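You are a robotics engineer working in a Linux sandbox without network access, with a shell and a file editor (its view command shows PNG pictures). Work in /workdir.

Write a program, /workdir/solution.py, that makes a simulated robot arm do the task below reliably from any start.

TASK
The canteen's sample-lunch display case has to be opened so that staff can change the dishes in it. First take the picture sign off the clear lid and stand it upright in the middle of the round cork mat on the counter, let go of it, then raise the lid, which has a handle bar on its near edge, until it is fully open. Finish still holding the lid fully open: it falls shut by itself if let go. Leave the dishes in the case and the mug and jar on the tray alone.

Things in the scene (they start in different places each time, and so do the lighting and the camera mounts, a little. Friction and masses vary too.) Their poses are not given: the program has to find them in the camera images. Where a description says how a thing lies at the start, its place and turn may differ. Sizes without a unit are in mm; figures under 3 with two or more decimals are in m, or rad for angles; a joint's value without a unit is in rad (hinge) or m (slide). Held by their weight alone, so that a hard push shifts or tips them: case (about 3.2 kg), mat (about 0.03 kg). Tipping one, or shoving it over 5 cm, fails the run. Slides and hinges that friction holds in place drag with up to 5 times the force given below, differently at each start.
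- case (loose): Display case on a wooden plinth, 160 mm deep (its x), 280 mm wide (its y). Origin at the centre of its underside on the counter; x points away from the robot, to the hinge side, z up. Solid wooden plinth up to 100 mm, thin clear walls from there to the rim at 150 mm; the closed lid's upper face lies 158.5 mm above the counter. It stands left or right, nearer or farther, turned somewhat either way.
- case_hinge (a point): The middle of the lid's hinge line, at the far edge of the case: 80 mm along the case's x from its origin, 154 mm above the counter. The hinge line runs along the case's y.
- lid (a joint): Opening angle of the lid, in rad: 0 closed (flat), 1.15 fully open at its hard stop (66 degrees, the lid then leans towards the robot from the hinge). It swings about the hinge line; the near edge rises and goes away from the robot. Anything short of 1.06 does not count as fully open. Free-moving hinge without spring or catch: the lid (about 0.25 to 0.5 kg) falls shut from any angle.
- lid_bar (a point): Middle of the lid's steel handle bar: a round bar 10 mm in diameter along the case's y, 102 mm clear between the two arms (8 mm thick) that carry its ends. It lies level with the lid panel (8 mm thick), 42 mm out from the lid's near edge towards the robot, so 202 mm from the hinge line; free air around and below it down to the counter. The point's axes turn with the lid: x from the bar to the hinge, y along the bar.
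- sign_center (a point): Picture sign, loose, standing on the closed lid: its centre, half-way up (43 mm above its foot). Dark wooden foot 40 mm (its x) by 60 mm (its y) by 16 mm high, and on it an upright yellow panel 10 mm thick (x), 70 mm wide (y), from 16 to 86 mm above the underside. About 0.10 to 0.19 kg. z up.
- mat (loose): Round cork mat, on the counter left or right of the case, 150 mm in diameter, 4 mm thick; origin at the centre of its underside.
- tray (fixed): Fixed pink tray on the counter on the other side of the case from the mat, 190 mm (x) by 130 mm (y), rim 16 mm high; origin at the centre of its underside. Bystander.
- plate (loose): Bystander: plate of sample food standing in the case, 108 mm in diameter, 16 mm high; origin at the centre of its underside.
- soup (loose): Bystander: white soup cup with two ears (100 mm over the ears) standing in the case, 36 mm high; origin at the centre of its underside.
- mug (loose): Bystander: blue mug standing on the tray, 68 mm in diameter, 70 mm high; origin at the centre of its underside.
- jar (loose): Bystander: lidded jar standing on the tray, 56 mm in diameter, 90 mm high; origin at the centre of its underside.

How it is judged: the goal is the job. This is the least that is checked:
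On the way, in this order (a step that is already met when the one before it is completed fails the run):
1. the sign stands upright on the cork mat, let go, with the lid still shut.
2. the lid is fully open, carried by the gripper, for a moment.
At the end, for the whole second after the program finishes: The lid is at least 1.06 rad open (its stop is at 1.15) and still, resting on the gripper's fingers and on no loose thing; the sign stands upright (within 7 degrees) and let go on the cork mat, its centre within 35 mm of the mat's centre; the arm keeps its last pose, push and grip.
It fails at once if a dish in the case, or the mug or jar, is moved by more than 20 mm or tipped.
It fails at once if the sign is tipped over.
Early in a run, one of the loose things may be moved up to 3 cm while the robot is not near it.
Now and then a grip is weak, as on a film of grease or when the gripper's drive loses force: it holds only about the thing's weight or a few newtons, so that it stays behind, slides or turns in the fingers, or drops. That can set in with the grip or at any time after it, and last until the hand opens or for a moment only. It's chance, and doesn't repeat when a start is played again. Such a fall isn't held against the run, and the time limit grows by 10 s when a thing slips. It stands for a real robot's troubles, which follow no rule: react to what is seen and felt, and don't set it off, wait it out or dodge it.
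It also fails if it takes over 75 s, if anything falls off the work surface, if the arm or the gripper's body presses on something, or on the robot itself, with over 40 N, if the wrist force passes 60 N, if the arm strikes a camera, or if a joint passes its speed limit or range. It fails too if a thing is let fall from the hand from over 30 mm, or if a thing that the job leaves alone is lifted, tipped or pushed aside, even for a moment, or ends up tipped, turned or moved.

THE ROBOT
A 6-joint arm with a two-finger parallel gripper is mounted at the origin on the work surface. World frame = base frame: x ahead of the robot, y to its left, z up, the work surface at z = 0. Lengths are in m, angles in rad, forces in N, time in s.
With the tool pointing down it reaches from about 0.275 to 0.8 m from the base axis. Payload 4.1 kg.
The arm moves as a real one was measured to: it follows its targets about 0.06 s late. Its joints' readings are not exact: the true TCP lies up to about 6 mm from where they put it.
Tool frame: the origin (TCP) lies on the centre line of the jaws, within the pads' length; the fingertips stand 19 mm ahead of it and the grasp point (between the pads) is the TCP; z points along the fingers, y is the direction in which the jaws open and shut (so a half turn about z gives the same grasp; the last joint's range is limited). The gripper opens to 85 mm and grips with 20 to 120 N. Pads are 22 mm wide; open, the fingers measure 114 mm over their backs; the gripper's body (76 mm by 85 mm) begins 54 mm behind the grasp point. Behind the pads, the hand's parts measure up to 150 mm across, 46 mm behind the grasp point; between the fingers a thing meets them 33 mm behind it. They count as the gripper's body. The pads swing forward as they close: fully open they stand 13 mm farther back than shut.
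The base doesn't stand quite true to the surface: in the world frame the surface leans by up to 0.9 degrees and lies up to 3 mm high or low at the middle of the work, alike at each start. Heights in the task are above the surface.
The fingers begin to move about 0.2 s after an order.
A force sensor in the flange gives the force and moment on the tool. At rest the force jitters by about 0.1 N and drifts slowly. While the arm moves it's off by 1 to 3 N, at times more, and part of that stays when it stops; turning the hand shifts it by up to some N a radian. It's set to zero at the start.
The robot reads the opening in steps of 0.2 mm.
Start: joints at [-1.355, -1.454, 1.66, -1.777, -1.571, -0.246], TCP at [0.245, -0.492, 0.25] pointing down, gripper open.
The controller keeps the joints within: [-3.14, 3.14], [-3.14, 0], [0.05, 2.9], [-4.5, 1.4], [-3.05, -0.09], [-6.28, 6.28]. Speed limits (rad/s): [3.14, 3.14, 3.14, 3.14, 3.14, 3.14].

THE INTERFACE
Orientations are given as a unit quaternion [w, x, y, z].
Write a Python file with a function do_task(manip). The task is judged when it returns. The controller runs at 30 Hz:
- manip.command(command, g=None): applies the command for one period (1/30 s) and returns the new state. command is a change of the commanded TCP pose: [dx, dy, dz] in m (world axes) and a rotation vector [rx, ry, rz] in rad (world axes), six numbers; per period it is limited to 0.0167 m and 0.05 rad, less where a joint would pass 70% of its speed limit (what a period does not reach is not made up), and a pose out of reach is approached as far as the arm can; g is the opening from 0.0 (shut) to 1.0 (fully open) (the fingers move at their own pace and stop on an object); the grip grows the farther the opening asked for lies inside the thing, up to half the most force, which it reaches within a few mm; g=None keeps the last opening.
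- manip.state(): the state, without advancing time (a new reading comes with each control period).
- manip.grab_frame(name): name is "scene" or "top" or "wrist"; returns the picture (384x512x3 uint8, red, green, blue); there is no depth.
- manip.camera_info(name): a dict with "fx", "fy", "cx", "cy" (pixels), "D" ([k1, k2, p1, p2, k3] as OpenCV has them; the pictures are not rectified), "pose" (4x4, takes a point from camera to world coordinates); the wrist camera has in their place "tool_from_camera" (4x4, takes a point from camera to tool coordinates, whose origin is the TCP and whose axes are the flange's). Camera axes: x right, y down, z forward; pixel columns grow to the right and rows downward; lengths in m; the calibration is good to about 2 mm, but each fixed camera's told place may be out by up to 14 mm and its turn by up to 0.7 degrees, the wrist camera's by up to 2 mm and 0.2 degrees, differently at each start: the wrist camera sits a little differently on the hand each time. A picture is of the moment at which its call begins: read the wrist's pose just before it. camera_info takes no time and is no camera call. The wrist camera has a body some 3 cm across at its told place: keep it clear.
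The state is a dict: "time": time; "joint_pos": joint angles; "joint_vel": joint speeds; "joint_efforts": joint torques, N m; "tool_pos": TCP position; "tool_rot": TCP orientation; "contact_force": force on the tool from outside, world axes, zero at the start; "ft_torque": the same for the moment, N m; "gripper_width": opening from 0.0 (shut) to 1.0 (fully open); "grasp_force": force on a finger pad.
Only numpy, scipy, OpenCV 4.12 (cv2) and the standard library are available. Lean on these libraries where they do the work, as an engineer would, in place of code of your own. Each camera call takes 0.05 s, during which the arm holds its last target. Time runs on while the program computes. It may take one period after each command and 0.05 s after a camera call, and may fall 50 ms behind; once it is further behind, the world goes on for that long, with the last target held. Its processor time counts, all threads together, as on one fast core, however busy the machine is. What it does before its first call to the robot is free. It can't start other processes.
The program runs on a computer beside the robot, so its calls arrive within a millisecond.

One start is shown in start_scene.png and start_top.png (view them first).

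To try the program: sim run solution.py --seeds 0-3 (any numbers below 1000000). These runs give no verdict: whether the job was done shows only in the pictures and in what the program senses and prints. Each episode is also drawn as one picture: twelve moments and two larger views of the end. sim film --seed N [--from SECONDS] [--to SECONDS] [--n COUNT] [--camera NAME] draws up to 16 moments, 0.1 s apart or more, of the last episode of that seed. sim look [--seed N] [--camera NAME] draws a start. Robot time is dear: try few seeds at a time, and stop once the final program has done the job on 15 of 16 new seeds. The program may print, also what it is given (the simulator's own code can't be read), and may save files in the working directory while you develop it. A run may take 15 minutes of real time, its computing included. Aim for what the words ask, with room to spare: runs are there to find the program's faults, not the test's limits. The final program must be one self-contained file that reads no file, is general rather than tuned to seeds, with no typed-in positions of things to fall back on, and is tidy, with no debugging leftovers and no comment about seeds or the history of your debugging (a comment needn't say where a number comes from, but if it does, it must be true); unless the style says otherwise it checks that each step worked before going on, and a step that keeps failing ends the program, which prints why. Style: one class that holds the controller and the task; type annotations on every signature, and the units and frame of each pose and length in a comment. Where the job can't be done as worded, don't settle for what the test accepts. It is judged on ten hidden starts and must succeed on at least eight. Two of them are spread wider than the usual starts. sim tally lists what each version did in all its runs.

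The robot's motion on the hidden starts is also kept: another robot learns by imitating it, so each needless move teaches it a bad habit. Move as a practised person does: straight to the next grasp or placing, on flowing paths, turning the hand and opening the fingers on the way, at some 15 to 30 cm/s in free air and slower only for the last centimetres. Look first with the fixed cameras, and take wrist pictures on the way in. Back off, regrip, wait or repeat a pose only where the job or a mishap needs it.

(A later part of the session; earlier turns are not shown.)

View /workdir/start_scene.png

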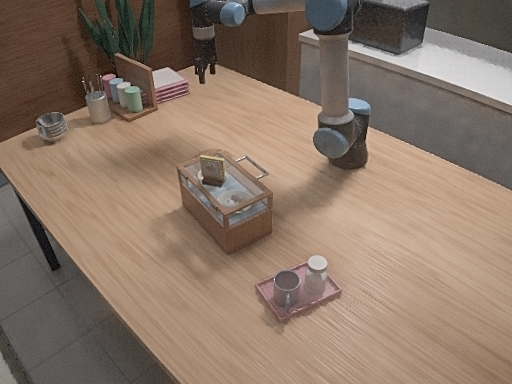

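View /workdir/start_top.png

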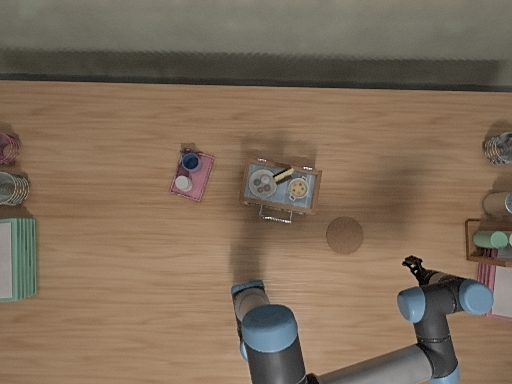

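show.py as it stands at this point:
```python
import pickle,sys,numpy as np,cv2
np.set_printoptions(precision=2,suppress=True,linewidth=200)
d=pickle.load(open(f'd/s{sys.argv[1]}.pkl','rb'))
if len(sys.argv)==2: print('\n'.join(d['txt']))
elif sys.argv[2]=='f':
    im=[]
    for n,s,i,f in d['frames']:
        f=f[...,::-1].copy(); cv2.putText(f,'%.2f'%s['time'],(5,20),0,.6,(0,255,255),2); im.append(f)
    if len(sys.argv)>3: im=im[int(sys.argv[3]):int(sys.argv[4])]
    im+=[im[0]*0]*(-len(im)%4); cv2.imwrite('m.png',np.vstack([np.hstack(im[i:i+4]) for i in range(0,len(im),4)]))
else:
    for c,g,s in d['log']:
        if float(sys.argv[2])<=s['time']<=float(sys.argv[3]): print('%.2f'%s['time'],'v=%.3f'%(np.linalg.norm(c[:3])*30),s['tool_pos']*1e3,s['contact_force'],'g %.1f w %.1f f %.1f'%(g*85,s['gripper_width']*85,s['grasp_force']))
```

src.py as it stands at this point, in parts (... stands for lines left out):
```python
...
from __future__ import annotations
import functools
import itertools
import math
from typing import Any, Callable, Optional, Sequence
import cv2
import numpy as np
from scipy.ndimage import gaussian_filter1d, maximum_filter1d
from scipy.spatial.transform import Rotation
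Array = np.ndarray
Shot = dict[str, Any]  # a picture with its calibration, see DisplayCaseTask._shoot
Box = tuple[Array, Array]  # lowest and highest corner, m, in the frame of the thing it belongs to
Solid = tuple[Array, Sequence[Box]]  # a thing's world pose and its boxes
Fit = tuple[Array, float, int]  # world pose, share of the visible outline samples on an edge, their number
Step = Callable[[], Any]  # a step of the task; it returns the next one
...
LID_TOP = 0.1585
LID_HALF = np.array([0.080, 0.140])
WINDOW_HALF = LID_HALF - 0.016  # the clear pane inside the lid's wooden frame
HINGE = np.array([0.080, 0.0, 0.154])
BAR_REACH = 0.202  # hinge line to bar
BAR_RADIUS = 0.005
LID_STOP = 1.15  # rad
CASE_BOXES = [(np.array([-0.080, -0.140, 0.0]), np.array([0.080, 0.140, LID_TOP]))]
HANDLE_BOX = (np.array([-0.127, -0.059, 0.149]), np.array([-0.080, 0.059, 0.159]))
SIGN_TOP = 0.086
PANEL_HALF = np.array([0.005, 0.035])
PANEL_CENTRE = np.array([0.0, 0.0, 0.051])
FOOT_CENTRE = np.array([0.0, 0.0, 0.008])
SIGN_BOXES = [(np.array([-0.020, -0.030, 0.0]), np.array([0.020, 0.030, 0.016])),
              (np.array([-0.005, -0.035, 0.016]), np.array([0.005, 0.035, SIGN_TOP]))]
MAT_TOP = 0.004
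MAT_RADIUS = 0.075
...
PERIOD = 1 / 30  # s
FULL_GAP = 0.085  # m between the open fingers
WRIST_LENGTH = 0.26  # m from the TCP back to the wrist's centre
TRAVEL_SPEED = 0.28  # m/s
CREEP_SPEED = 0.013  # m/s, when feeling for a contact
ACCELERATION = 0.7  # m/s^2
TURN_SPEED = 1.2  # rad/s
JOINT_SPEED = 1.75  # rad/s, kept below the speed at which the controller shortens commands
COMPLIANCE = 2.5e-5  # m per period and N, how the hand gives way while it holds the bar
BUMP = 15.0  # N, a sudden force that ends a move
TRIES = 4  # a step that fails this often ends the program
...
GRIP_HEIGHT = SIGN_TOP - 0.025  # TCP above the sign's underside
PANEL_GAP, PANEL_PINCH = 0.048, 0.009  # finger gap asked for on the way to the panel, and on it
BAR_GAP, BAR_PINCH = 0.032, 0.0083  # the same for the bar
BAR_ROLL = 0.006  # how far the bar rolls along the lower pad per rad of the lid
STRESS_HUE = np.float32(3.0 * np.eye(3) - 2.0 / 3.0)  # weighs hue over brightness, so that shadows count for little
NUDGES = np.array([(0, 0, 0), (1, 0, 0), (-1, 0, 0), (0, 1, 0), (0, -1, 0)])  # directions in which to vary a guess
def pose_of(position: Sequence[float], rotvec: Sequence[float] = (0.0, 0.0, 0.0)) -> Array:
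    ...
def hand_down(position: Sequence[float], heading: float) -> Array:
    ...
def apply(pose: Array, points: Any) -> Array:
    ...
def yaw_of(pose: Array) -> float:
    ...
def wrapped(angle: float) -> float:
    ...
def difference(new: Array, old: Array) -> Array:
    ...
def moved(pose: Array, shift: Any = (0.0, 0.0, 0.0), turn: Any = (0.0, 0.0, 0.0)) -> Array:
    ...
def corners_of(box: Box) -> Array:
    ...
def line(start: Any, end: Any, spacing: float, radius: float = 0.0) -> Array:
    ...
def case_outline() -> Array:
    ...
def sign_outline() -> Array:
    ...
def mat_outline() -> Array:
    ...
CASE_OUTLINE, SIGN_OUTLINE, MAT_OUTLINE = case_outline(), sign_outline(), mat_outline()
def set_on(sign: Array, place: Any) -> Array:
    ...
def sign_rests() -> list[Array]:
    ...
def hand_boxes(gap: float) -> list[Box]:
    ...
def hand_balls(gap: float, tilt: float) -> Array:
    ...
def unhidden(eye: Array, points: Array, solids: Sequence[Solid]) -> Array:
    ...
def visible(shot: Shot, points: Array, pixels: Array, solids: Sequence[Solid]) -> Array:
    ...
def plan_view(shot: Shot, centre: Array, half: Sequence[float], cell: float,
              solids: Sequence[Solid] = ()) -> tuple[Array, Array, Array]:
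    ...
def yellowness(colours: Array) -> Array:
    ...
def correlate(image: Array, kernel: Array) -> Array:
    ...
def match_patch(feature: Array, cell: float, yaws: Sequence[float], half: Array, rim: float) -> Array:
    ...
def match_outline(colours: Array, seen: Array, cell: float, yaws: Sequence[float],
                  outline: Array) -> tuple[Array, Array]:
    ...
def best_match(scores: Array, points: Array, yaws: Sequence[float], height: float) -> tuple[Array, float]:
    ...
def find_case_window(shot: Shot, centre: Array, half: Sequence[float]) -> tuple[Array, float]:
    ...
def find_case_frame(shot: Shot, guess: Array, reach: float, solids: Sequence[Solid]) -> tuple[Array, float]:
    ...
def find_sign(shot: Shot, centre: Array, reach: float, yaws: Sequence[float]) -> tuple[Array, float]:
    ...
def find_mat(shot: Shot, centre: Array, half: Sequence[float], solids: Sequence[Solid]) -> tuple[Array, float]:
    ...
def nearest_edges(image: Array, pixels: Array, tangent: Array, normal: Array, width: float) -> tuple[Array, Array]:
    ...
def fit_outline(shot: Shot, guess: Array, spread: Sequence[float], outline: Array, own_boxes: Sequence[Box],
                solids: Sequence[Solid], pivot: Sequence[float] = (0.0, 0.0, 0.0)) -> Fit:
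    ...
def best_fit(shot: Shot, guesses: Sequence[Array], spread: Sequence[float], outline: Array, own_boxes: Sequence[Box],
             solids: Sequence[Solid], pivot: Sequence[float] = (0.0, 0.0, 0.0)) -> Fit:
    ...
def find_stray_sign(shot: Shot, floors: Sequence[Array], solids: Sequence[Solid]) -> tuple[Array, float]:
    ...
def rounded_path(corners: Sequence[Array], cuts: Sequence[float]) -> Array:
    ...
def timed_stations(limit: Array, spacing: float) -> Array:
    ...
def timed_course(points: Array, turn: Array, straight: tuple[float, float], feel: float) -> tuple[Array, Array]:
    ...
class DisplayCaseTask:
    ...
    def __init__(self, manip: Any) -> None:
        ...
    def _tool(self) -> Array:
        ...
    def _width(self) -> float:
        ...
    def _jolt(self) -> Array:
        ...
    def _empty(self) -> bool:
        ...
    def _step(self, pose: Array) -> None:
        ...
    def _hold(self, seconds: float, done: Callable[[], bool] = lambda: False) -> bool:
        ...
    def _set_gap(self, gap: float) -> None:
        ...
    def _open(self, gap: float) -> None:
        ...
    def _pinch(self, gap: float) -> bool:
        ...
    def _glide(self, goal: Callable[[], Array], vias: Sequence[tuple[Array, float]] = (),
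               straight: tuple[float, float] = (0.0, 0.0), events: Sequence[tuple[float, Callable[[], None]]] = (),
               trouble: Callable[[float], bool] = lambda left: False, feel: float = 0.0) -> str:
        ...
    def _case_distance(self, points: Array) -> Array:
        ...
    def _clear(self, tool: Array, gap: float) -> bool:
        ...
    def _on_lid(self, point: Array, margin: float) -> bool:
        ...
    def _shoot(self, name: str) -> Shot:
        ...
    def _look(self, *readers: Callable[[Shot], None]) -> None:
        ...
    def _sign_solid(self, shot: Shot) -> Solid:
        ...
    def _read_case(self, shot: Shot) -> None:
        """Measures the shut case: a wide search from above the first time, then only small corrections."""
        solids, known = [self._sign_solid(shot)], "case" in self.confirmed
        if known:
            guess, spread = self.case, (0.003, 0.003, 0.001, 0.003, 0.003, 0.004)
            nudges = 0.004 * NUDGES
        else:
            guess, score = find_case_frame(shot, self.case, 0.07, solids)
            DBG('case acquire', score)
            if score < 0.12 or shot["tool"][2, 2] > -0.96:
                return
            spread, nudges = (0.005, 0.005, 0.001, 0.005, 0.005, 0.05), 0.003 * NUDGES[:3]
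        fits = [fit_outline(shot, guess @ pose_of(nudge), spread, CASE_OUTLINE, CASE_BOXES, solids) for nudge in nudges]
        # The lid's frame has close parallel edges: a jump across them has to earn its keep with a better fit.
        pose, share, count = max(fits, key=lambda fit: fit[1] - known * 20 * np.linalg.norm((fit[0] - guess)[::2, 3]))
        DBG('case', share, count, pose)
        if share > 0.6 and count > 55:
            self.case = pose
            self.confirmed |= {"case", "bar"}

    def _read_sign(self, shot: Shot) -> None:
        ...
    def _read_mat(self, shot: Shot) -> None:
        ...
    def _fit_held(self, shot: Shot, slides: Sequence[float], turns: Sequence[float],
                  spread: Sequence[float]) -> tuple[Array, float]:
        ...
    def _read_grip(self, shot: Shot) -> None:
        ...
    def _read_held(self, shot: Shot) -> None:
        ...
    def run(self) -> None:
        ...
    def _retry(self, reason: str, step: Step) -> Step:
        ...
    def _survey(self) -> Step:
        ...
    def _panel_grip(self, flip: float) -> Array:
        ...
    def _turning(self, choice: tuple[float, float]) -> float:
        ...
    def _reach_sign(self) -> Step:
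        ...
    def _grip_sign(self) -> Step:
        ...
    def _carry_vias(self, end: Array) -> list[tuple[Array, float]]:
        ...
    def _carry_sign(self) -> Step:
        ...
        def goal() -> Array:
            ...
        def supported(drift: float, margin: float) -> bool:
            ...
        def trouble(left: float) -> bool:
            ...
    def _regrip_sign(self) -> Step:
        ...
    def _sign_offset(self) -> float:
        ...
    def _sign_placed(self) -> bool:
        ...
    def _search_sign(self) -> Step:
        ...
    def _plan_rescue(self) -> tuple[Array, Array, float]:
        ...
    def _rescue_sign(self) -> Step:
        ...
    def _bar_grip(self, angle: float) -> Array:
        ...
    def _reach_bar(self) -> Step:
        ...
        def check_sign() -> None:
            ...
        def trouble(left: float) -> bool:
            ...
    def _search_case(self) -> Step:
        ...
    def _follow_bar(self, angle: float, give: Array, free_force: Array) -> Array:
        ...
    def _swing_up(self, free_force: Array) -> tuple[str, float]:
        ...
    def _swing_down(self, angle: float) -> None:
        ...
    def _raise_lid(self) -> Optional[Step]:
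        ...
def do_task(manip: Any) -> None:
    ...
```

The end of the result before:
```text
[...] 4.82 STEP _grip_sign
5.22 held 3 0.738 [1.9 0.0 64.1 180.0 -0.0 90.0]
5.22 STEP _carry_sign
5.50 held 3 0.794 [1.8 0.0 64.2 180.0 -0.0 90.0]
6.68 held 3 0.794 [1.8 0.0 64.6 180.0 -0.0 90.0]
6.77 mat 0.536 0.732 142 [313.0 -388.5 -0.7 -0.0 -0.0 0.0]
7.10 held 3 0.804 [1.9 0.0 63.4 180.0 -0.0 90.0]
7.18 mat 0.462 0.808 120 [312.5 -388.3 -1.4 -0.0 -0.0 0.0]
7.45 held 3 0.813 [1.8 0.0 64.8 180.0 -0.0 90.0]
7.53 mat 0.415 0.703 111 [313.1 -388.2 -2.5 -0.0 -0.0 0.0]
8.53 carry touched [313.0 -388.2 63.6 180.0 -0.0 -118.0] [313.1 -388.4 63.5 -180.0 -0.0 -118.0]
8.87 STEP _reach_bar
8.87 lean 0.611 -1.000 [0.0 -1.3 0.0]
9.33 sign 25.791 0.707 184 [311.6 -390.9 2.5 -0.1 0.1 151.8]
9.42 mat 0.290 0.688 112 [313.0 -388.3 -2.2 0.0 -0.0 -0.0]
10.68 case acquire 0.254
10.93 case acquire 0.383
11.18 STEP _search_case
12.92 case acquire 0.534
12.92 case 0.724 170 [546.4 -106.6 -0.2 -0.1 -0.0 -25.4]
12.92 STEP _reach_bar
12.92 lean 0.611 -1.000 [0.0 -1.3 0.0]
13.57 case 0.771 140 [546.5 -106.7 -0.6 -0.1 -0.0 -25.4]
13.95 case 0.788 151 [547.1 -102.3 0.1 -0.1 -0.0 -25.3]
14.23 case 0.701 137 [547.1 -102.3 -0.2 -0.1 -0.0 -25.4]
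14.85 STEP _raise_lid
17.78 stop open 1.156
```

```bash
cd /workdir && python3 show.py 36 f; python3 show.py 36 2.8 3.6
```

View /workdir/m.png

```text
2.82 v=0.002 [ 514.61 -191.4   219.41] [-1.57  0.46 -0.07] g 9.0 w 48.0 f 0.0
2.85 v=0.000 [ 514.64 -191.41  219.31] [-1.45  0.47  0.02] g 9.0 w 44.5 f 0.0
2.88 v=0.000 [ 514.68 -191.41  219.31] [-1.41  0.41 -0.31] g 9.0 w 39.7 f 0.0
2.92 v=0.000 [ 514.67 -191.41  219.33] [-1.37  0.56 -0.09] g 9.0 w 34.7 f 0.0
2.95 v=0.000 [ 514.67 -191.42  219.32] [-1.57  0.53  0.12] g 9.0 w 29.9 f 0.0
2.98 v=0.000 [ 514.69 -191.43  219.38] [-1.43  0.56  0.01] g 9.0 w 24.8 f 0.0
3.02 v=0.000 [ 514.68 -191.41  219.37] [-1.48  0.46 -0.27] g 9.0 w 19.8 f 0.0
3.05 v=0.000 [ 514.69 -191.43  219.42] [-1.46  0.23  0.04] g 9.0 w 14.9 f 0.0
3.08 v=0.000 [ 514.74 -191.44  219.44] [-1.72  0.53  1.07] g 9.0 w 10.2 f 0.8
3.12 v=0.000 [ 514.74 -191.45  219.48] [-1.33  0.56  0.61] g 9.0 w 9.6 f 26.7
3.15 v=0.000 [ 514.75 -191.41  219.5 ] [-1.5  0.5  0.8] g 9.0 w 9.6 f 27.0
3.23 v=0.013 [ 514.73 -191.44  219.54] [-1.11  0.08 -0.49] g 9.0 w 9.6 f 27.0
3.27 v=0.021 [ 514.65 -191.38  219.66] [-1.54  0.24 -1.96] g 9.0 w 9.6 f 26.9
3.30 v=0.037 [ 514.58 -191.35  220.13] [-1.57  0.3  -2.3 ] g 9.0 w 9.6 f 26.9
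3.33 v=0.058 [ 514.55 -191.32  221.08] [-1.65  0.7  -2.22] g 9.0 w 9.6 f 26.9
3.37 v=0.080 [ 514.53 -191.31  222.68] [-1.81  0.42 -1.87] g 9.0 w 9.7 f 10.7
3.40 v=0.063 [ 514.56 -191.33  224.93] [-2.38  1.01 -0.7 ] g 9.0 w 9.9 f 5.7
3.43 v=0.038 [ 514.66 -191.4   227.28] [-1.9   0.37  0.22] g 9.0 w 9.9 f 4.9
3.47 v=0.026 [ 514.73 -191.43  229.09] [-2.12  0.53 -0.26] g 9.0 w 9.9 f 4.6
3.50 v=0.016 [ 514.75 -191.45  230.27] [-1.9   0.12 -0.16] g 9.0 w 9.9 f 4.4
3.58 v=0.004 [ 514.73 -191.45  231.27] [-1.63  0.24 -0.16] g 9.0 w 9.9 f 4.2
```

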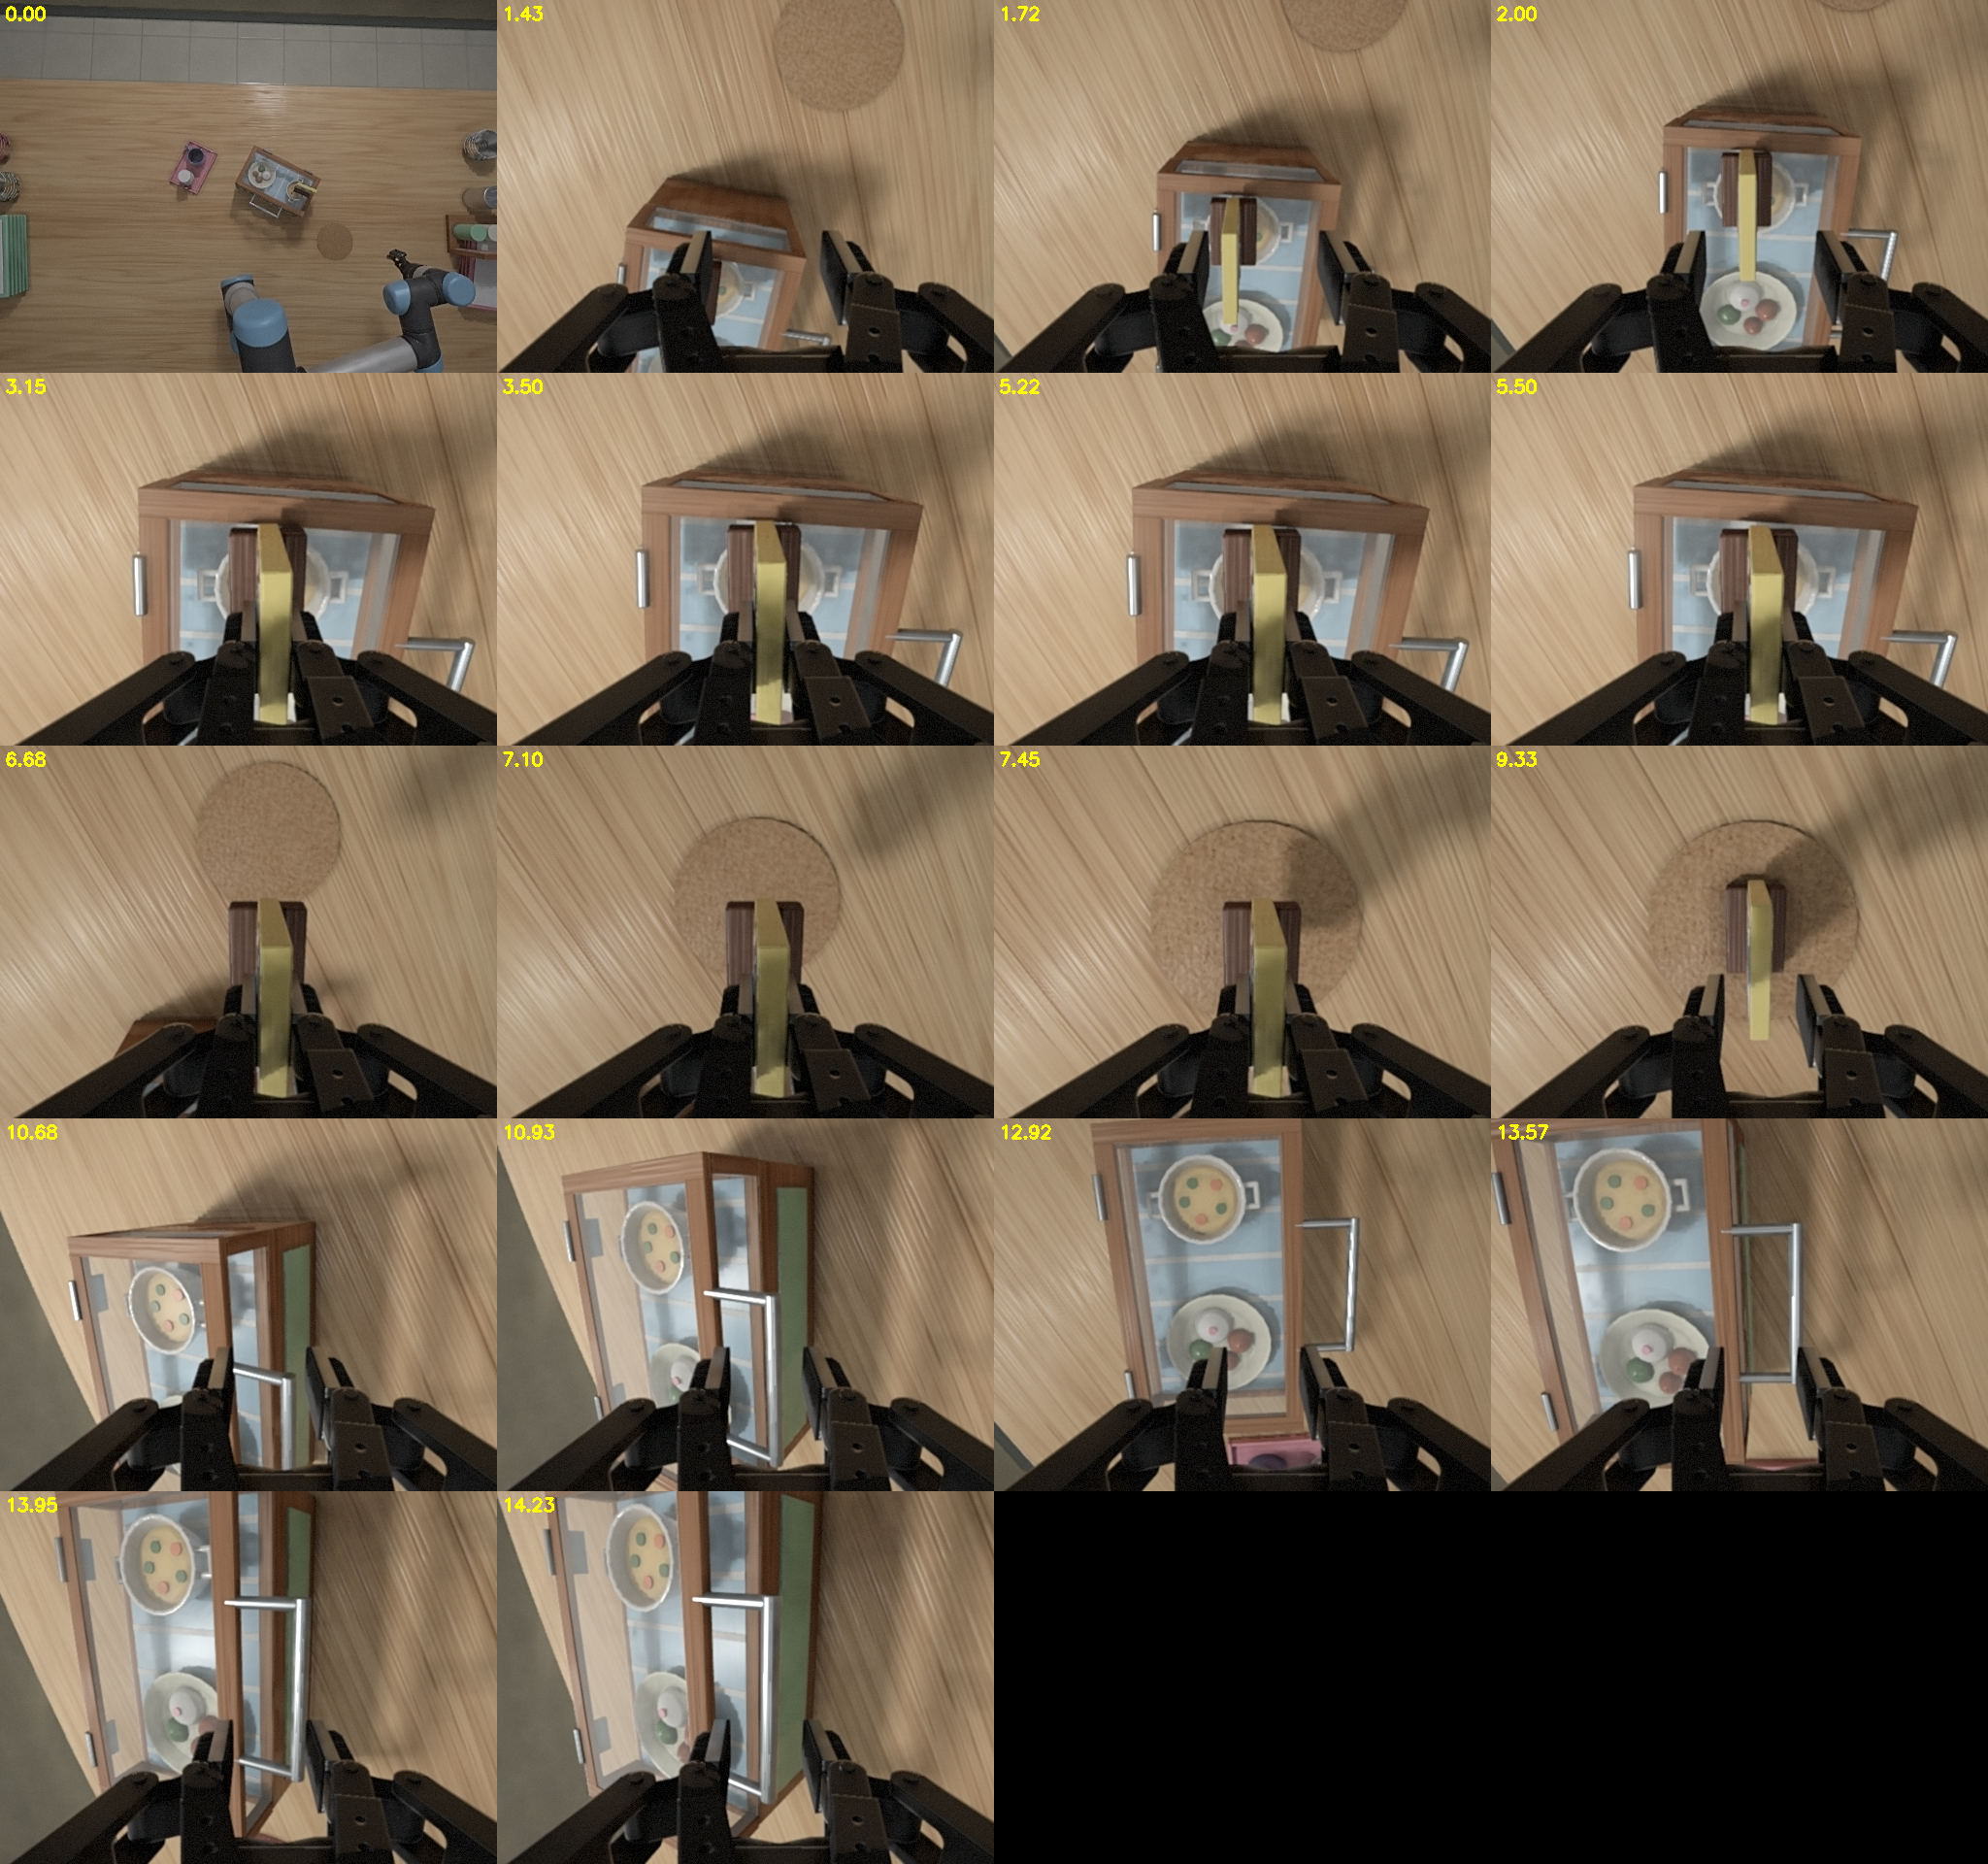

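```bash
cd /workdir && cat z2.py off.py | head -60; cat > z9.py <<'P'
import os; os.environ['OPENBLAS_NUM_THREADS']='1'
from z2 import *
import time
from multiprocessing import Pool
def seq(frames,case,sign,acq,thr):
    ok=False; out=[]
    for k,(sh,top) in enumerate(frames):
        sol=[(sign,SIGN_BOXES)] if top else []
        t=time.process_time()
        if ok: g=case; sp=(.003,.003,.001,.003,.003,.004); N=.004*NUDGES
        else:
            g,sc=find_case_frame(sh,case,.07,sol)
            if sc<.12: out.append((None,0,0)); continue
            sp=(.005,.005,.001,.005,.005,.05); N=acq
        F=[fit_outline(sh,g@pose_of(o),sp,CASE_OUTLINE,CASE_BOXES,sol) for o in N]
        pose,share,n=max(F,key=lambda f:f[1]-ok*20*np.linalg.norm((f[0]-g)[::2,3]))
        if share>(.6 if ok else thr) and n>55: case=pose; ok=True
        out.append((case if ok else None,share,time.process_time()-t))
    return out
A={'x3':.003*NUDGES[:3],'xy4':.004*NUDGES,'x48':np.r_[.004*NUDGES[:3],.008*NUDGES[1:3]],'x48y6':np.r_[.004*NUDGES[:3],.008*NUDGES[1:3],.006*NUDGES[3:]]}
def run(a):
    s,acq,thr=a
    d=pickle.load(open(f'd/s{s}.pkl','rb'))
    sv=[l for l in d['txt'] if ' survey 0' in l][0]; P=[parse('['+x+']') for x in re.findall(r'\[([^\]]*)\]',sv)]
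    sign=parse([l for l in d['txt'] if re.search(r' sign [\d.]+ ',l)][2])
    ref=parse([l for l in d['txt'] if re.search(r' case 0.[6-9]',l)][-1])
    W=[f for f in d['frames'] if f[0]=='wrist']; til=[f for f in W if Rotation.from_quat(f[1]['tool_rot'],scalar_first=True).as_matrix()[2,2]>-.92 and f[1]['tool_pos'][2]>.16][:3]
    if len(til)<3: return None
    top=[(mk(im,i,st),True) for n,st,i,im in W[:3]]; til=[(mk(im,i,st),False) for n,st,i,im in til]
    bar=lambda c:apply(c,(-.122,0,.154)); T=til[2][0]['solids'][0][0]
    r=[]
    for fr in (top+til,til):
        o=seq(fr,P[0],sign,A[acq],thr)
        r.append(([x[0] is not None for x in o].index(True) if o[-1][0] is not None else -1, (bar(o[-1][0])-bar(ref))@T[:3,:3]*1e3 if o[-1][0] is not None else np.zeros(3),max(x[2] for x in o)))
    return s,r
if __name__=='__main__':
  S=sorted(int(f[3:-4]) for f in glob.glob('d/s*.pkl'))
  with Pool(4) as pool:
    for acq in A:
      for thr in (.6,):
        R=[r for r in pool.map(run,[(s,acq,thr) for s in S]) if r]
        for m in (0,1):
            print(acq,thr,'full' if m==0 else 'tilt','first',''.join(str(r[1][m][0]) if r[1][m][0]>=0 else 'X' for r in R),'t %.0f'%(1e3*np.median([r[1][m][2] for r in R])),[(r[0],r[1][m][1].round(1).tolist()) for r in R if abs(r[1][m][1][1:]).max()>2.5])
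P
python3 z9.py
```

```text
from off import *
import re
def parse(l):
    v=np.array(re.findall(r'\[([^\]]*)\]',l)[-1].split(),float); return pose_of(v[:3]/1e3,Rotation.from_euler('xyz',v[3:],degrees=True).as_rotvec())
if __name__=='__main__':
  out=[]
  for s in (0,1,2,3):
    d=pickle.load(open(f'd/s{s}.pkl','rb'))
    L=[l for l in d['txt'] if re.search(r' case [\d.]+ ',l)]; c0=parse(L[2])
    for k in (-3,-2,-1):
        n,st,i,im=d['frames'][k]; sh=mk(im,i,st); T=sh['solids'][0][0]
        for win in ((.004,.002,.001),(.0025,.0015,.001)):
            R=[]
            for off in [(0,0,0),(3,0,0),(-3,0,0),(0,3,0),(0,-3,0),(0,0,3),(0,0,-3)]:
                p,share,n=fit_outline(sh,c0@pose_of(np.array(off)/1e3),(0.003, 0.003, 0.003, 0.003, 0.003, 0.004),CASE_OUTLINE,CASE_BOXES,[],win)
                b=(apply(p,(-.122,0,.154))-apply(c0,(-.122,0,.154)))@T[:3,:3]*1e3
                R.append('%4.1f,%4.1f,%4.1f(%.2f)'%(*b,share))
            print(s,k,' '.join(R))
        if s in (0,2):
            o=cv2.resize(im[...,::-1],None,fx=2,fy=2,interpolation=cv2.INTER_CUBIC); draw(o,sh,c0,CASE_OUTLINE,CASE_BOXES,[],(0,255,0),2); out.append(o[:,100:750])
  cv2.imwrite('m.png',np.vstack([np.hstack(out[:3]),np.hstack(out[3:])]))
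from src import *
import pickle,glob,time,sys
cv2.setNumThreads(1)
np.set_printoptions(precision=1,suppress=True,linewidth=200)
def mk(im,info,s=None):
    sh=dict(rgb=im,K=np.array([[info['fx'],0,info['cx']],[0,info['fy'],info['cy']],[0,0,1]]),D=np.array(info['D']))
    if 'pose' in info: sh['pose']=info['pose'];sh['solids']=[]
    else:
        T=pose_of(s['tool_pos'],Rotation.from_quat(s['tool_rot'],scalar_first=True).as_rotvec())
        sh['pose']=T@info['tool_from_camera']; sh['solids']=[(T,hand_boxes(s['gripper_width']*.085))]
    return sh
def draw(o,sh,pose,outl,own,solids,col,k=1):
    w=apply(pose,outl[:,:3]); keep=unhidden(sh,w,[(pose,own),*solids]); l=(w-sh['pose'][:3,3])@sh['pose'][:3,:3]
    keep&=l[:,2]>.6*np.linalg.norm(l,axis=1)
    px=cv2.projectPoints(l,np.zeros(3),np.zeros(3),sh['K'],sh['D'])[0][:,0]
    for p in px[keep]: cv2.circle(o,tuple(np.rint(((p+.5)*k-.5)*16).astype(int)),12,col,-1,cv2.LINE_AA,4)
def desc(T): return np.r_[T[:3,3]*1e3,np.degrees(Rotation.from_matrix(T[:3,:3]).as_euler('xyz'))]
if __name__=='__main__':
  for j,f in enumerate(sorted(glob.glob('d/p1_*'))):
    d=pickle.load(open(f,'rb')); top=mk(d['top'],d['cam'])
    t=time.process_time()
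    case0,a=find_case_window(top,np.array([.6,0,0]),(.3,.42)); sign0,b=find_sign(top,apply(case0,(0,0,LID_TOP)),.14,np.radians(np.arange(-90,90,7.5))); mat0,c=find_mat(top,np.array([.55,0,0]),(.3,.55),[])
    print(desc(case0),desc(sign0),desc(mat0),a,b,c,time.process_time()-t)
    out=[];case=case0;sign=sign0
    for k,(s,im) in enumerate(d['frames']):
        sh=mk(im,d['wi'],s); o=im[...,::-1].copy(); msg=''
        t=time.process_time()
        if k<8:
            g,sc=find_sign(sh,sign0[:3,3],.06,yaw_of(sign0)+np.radians(np.arange(-15,16,5)))
            sign,share,n=fit_outline(sh,g,np.array([.005,.005,.005,.008,.008,.1]),SIGN_OUTLINE,SIGN_BOXES,[],(.003,.0015,.0008))
            msg+=f'S {sc:.1f} {desc(sign)} {share:.2f} {n} {1e3*(time.process_time()-t):.0f}ms '
        Y,X=np.mgrid[0:384,0:512]; r=cv2.undistortPoints(np.c_[X.ravel(),Y.ravel()].astype(float)[:,None],sh['K'],sh['D'])[:,0]
        o[~unhidden(sh,apply(sh['pose'],np.c_[r,r[:,0]*0+1]*.3),[]).reshape(384,512),0]=150
        draw(o,sh,sign,SIGN_OUTLINE,SIGN_BOXES,[],(0,0,255))
        t=time.process_time(); sol=[(sign,SIGN_BOXES)]
        g,sc=find_case_frame(sh,case0,.06,sol) if k<8 else (good,0)
        if k==5: good=case
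        case,share,n=fit_outline(sh,g,np.array([.005,.005,.005,.008,.008,.05]),CASE_OUTLINE,CASE_BOXES,sol,(.004,.002,.001))
        msg+=f'C {sc:.2f} {desc(case)} {share:.2f} {n} {1e3*(time.process_time()-t):.0f}ms '
x3 0.6 full first 00000000000001000000000000120000013 t 43 [(10, [0.7, -2.7, -3.4]), (23, [-5.6, 2.0, 3.0]), (26, [0.6, 6.5, -3.4]), (30, [-0.7, 3.2, -1.0]), (36, [9.0, 4.3, -3.4])]
x3 0.6 tilt first 000000001000001001000X0000010000000 t 41 [(19, [2.5, -0.2, -2.6]), (26, [0.7, 6.6, -3.5]), (28, [-7.5, -0.3, -2.8]), (30, [0.9, 3.5, -1.4]), (31, [6.0, 8.5, -8.4]), (36, [9.0, 4.3, -3.4])]
xy4 0.6 full first 00000000000001000000000000020000012 t 51 [(23, [-5.6, 2.0, 3.0]), (26, [0.5, 6.5, -3.6]), (30, [0.7, 3.3, -1.8]), (36, [8.7, 4.5, -3.6])]
xy4 0.6 tilt first 000000000000001000000X0000010000000 t 49 [(20, [-3.8, 4.5, 5.6]), (26, [0.7, 6.6, -3.5]), (28, [-7.5, -0.3, -2.8]), (30, [0.9, 3.5, -1.3]), (35, [1.2, 5.9, -8.5]), (36, [8.6, 4.5, -3.3])]
x48 0.6 full first 00000000000001000000000000020000013 t 52 [(23, [-5.6, 2.0, 3.0]), (26, [0.5, 6.5, -3.6]), (30, [0.8, 3.3, -1.5]), (36, [9.0, 4.4, -3.4])]
x48 0.6 tilt first 00000010000000100000000000010000000 t 49 [(10, [0.7, -2.6, -3.9]), (20, [-3.8, 4.5, 5.6]), (23, [-10.4, 2.1, 4.3]), (26, [0.7, 6.6, -3.5]), (28, [-7.5, -0.3, -2.8]), (30, [0.9, 3.5, -1.3]), (35, [1.2, 5.9, -8.5]), (36, [9.0, 4.4, -3.4])]
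x48y6 0.6 full first 00000000000001000000000000020000012 t 61 [(18, [0.4, 1.9, -2.9]), (23, [-5.6, 2.0, 3.0]), (26, [0.6, 6.5, -3.2]), (30, [0.8, 3.3, -1.5]), (36, [8.7, 4.5, -3.5])]
x48y6 0.6 tilt first 00000000000000100000000000010000000 t 56 [(8, [10.5, 1.4, -3.9]), (10, [0.7, -2.6, -3.9]), (20, [-3.8, 4.5, 5.6]), (23, [-10.4, 2.1, 4.3]), (26, [0.7, 6.6, -3.5]), (30, [0.9, 3.5, -1.3]), (36, [9.0, 4.4, -3.4])]
```

```bash
cd /workdir && python3 - <<'P'
s=open('src.py').read()
s=s.replace('''            nudges = 0.004 * NUDGES
''','')
s=s.replace('''            spread, nudges = (0.005, 0.005, 0.001, 0.005, 0.005, 0.05), 0.003 * NUDGES[:3]
        fits = [fit_outline(shot, guess @ pose_of(nudge), spread, CASE_OUTLINE, CASE_BOXES, solids) for nudge in nudges]
''','''            spread = (0.005, 0.005, 0.001, 0.005, 0.005, 0.05)
        fits = [fit_outline(shot, guess @ pose_of(0.004 * nudge), spread, CASE_OUTLINE, CASE_BOXES, solids)
                for nudge in NUDGES]
''')
open('src.py','w').write(s)
P
cp d/s36.pkl s36_old.pkl
cat > z10.py <<'P'
from z2 import *
d=pickle.load(open('s36_old.pkl','rb'))
W=[f for f in d['frames'] if f[0]=='wrist']
case=parse('[542.0 -114.0 0.0 0.0 0.0 -28.0]'); sign=parse('[514.8 -191.4 158.4 -0.0 0.1 158.7]')
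out=[]
for k in (1,2,3,6,11,12,13,14,15,16):
    n,st,i,im=W[k]; sh=mk(im,i,st); sol=[(sign,SIGN_BOXES)] if k<7 else []
    if k>=3: sh['pose']=sh['solids'][0][0]@pose_of((0,-.0013,0))@i['tool_from_camera']
    g,sc=find_case_frame(sh,case,.07,sol); print(k,st['time'],sc,desc(g))
    F=[fit_outline(sh,g@pose_of(o),(.005,.005,.001,.005,.005,.05),CASE_OUTLINE,CASE_BOXES,sol) for o in np.r_[.004*NUDGES,.008*NUDGES[1:]]]
    F.sort(key=lambda f:-f[1])
    for f in F[:3]: print('    ',desc(f[0]),'%.2f'%f[1],f[2])
    if k in(2,3,12,13):
        o=cv2.resize(im[...,::-1],None,fx=2,fy=2,interpolation=cv2.INTER_CUBIC)
        w=apply(F[0][0],CASE_OUTLINE[:,:3]); l=apply(np.linalg.inv(sh['pose']),w)
        px=cv2.projectPoints(l,np.zeros(3),np.zeros(3),sh['K'],sh['D'])[0][:,0]
        for p in px[visible(sh,w,px,sol)]: cv2.circle(o,tuple(np.rint(((p+.5)*2-.5)*16).astype(int)),20,(0,255,0),-1,cv2.LINE_AA,4)
        out.append(o)
cv2.imwrite('m.png',np.vstack([np.hstack(out[:2]),np.hstack(out[2:])]))
P
python3 z10.py
```

View /workdir/m.png

```text
1 1.7167 0.1745065450668335 [ 590. -158.    0.    0.    0.  -22.]
     [ 586.9 -157.3    0.1   -0.     0.   -23.8] 0.45 131
     [ 595.5 -161.2    0.1   -0.     0.   -24.1] 0.39 120
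     [ 582.7 -154.6   -0.1    0.     0.   -22.6] 0.35 111
2 2.0 0.1982547491788864 [ 538. -110.    0.    0.    0.  -25.]
     [ 543.  -105.6   -0.4    0.1    0.   -24.8] 0.79 68
     [ 542.4 -105.9   -0.2    0.     0.   -24.6] 0.69 68
     [ 540.  -110.6    0.1   -0.     0.   -25.3] 0.52 75
3 3.15 0.14362434297800064 [ 542. -110.    0.    0.    0.  -25.]
     [ 545.1 -106.6   -0.4    0.1    0.   -25. ] 0.75 55
     [ 544.6 -105.9   -0.5    0.1   -0.   -24.7] 0.71 55
     [ 544.2 -110.5   -0.1    0.    -0.   -25.2] 0.65 57
6 5.5 0.16296706348657608 [ 542. -110.    0.    0.    0.  -25.]
     [ 545.  -106.1   -0.4    0.1    0.   -24.8] 0.79 57
     [ 544.7 -106.4   -0.3    0.     0.   -24.7] 0.70 57
     [ 544.3 -110.4   -0.2    0.    -0.   -25.3] 0.69 59
11 10.6833 0.2539374828338623 [ 542. -106.    0.    0.    0.  -25.]
     [ 545.7 -105.3   -0.6    0.1    0.   -25.3] 0.86 94
     [ 545.5 -105.5   -0.6    0.1    0.   -25.3] 0.84 94
     [ 545.8 -105.6   -0.6    0.1   -0.   -25.4] 0.82 94
12 10.9333 0.382364958524704 [ 542. -106.    0.    0.    0.  -25.]
     [ 545.5 -105.2   -0.6    0.1    0.   -25.3] 0.79 139
     [ 545.2 -105.1   -0.5    0.     0.1  -25.3] 0.73 139
     [ 545.2 -105.    -0.5    0.1    0.1  -25.3] 0.73 139
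13 12.9167 0.533953532576561 [ 546. -106.    0.    0.    0.  -25.]
     [ 548.1 -102.6   -0.2   -0.     0.   -25.3] 0.71 177
     [ 545.3 -108.2    0.     0.     0.   -25.4] 0.70 168
     [ 546.  -106.7   -0.2   -0.     0.   -25.3] 0.69 170
14 13.5667 0.3869953155517578 [ 546. -106.    0.    0.    0.  -25.]
     [ 546.4 -106.5   -0.4   -0.    -0.   -25.3] 0.73 139
     [548.2 -99.4   0.6  -0.   -0.  -25. ] 0.67 139
     [ 545.4 -105.9    0.6   -0.    -0.1  -25. ] 0.65 140
15 13.95 0.3323889523744583 [ 546. -106.    0.    0.    0.  -25.]
     [ 543.4 -108.4    0.6    0.     0.1  -25. ] 0.84 134
     [ 544.6 -106.2    0.4    0.1    0.   -24.9] 0.80 134
     [ 541.9 -112.4    0.4   -0.     0.   -25.2] 0.79 138
16 14.2333 0.31301601231098175 [ 542. -102.    0.    0.    0.  -25.]
     [ 545.8 -105.5   -0.6    0.     0.   -25.4] 0.74 137
     [ 546.2 -102.3   -0.     0.     0.2  -25.7] 0.73 137
     [ 540.7 -102.7    0.6   -0.    -0.2  -25.1] 0.65 136
```

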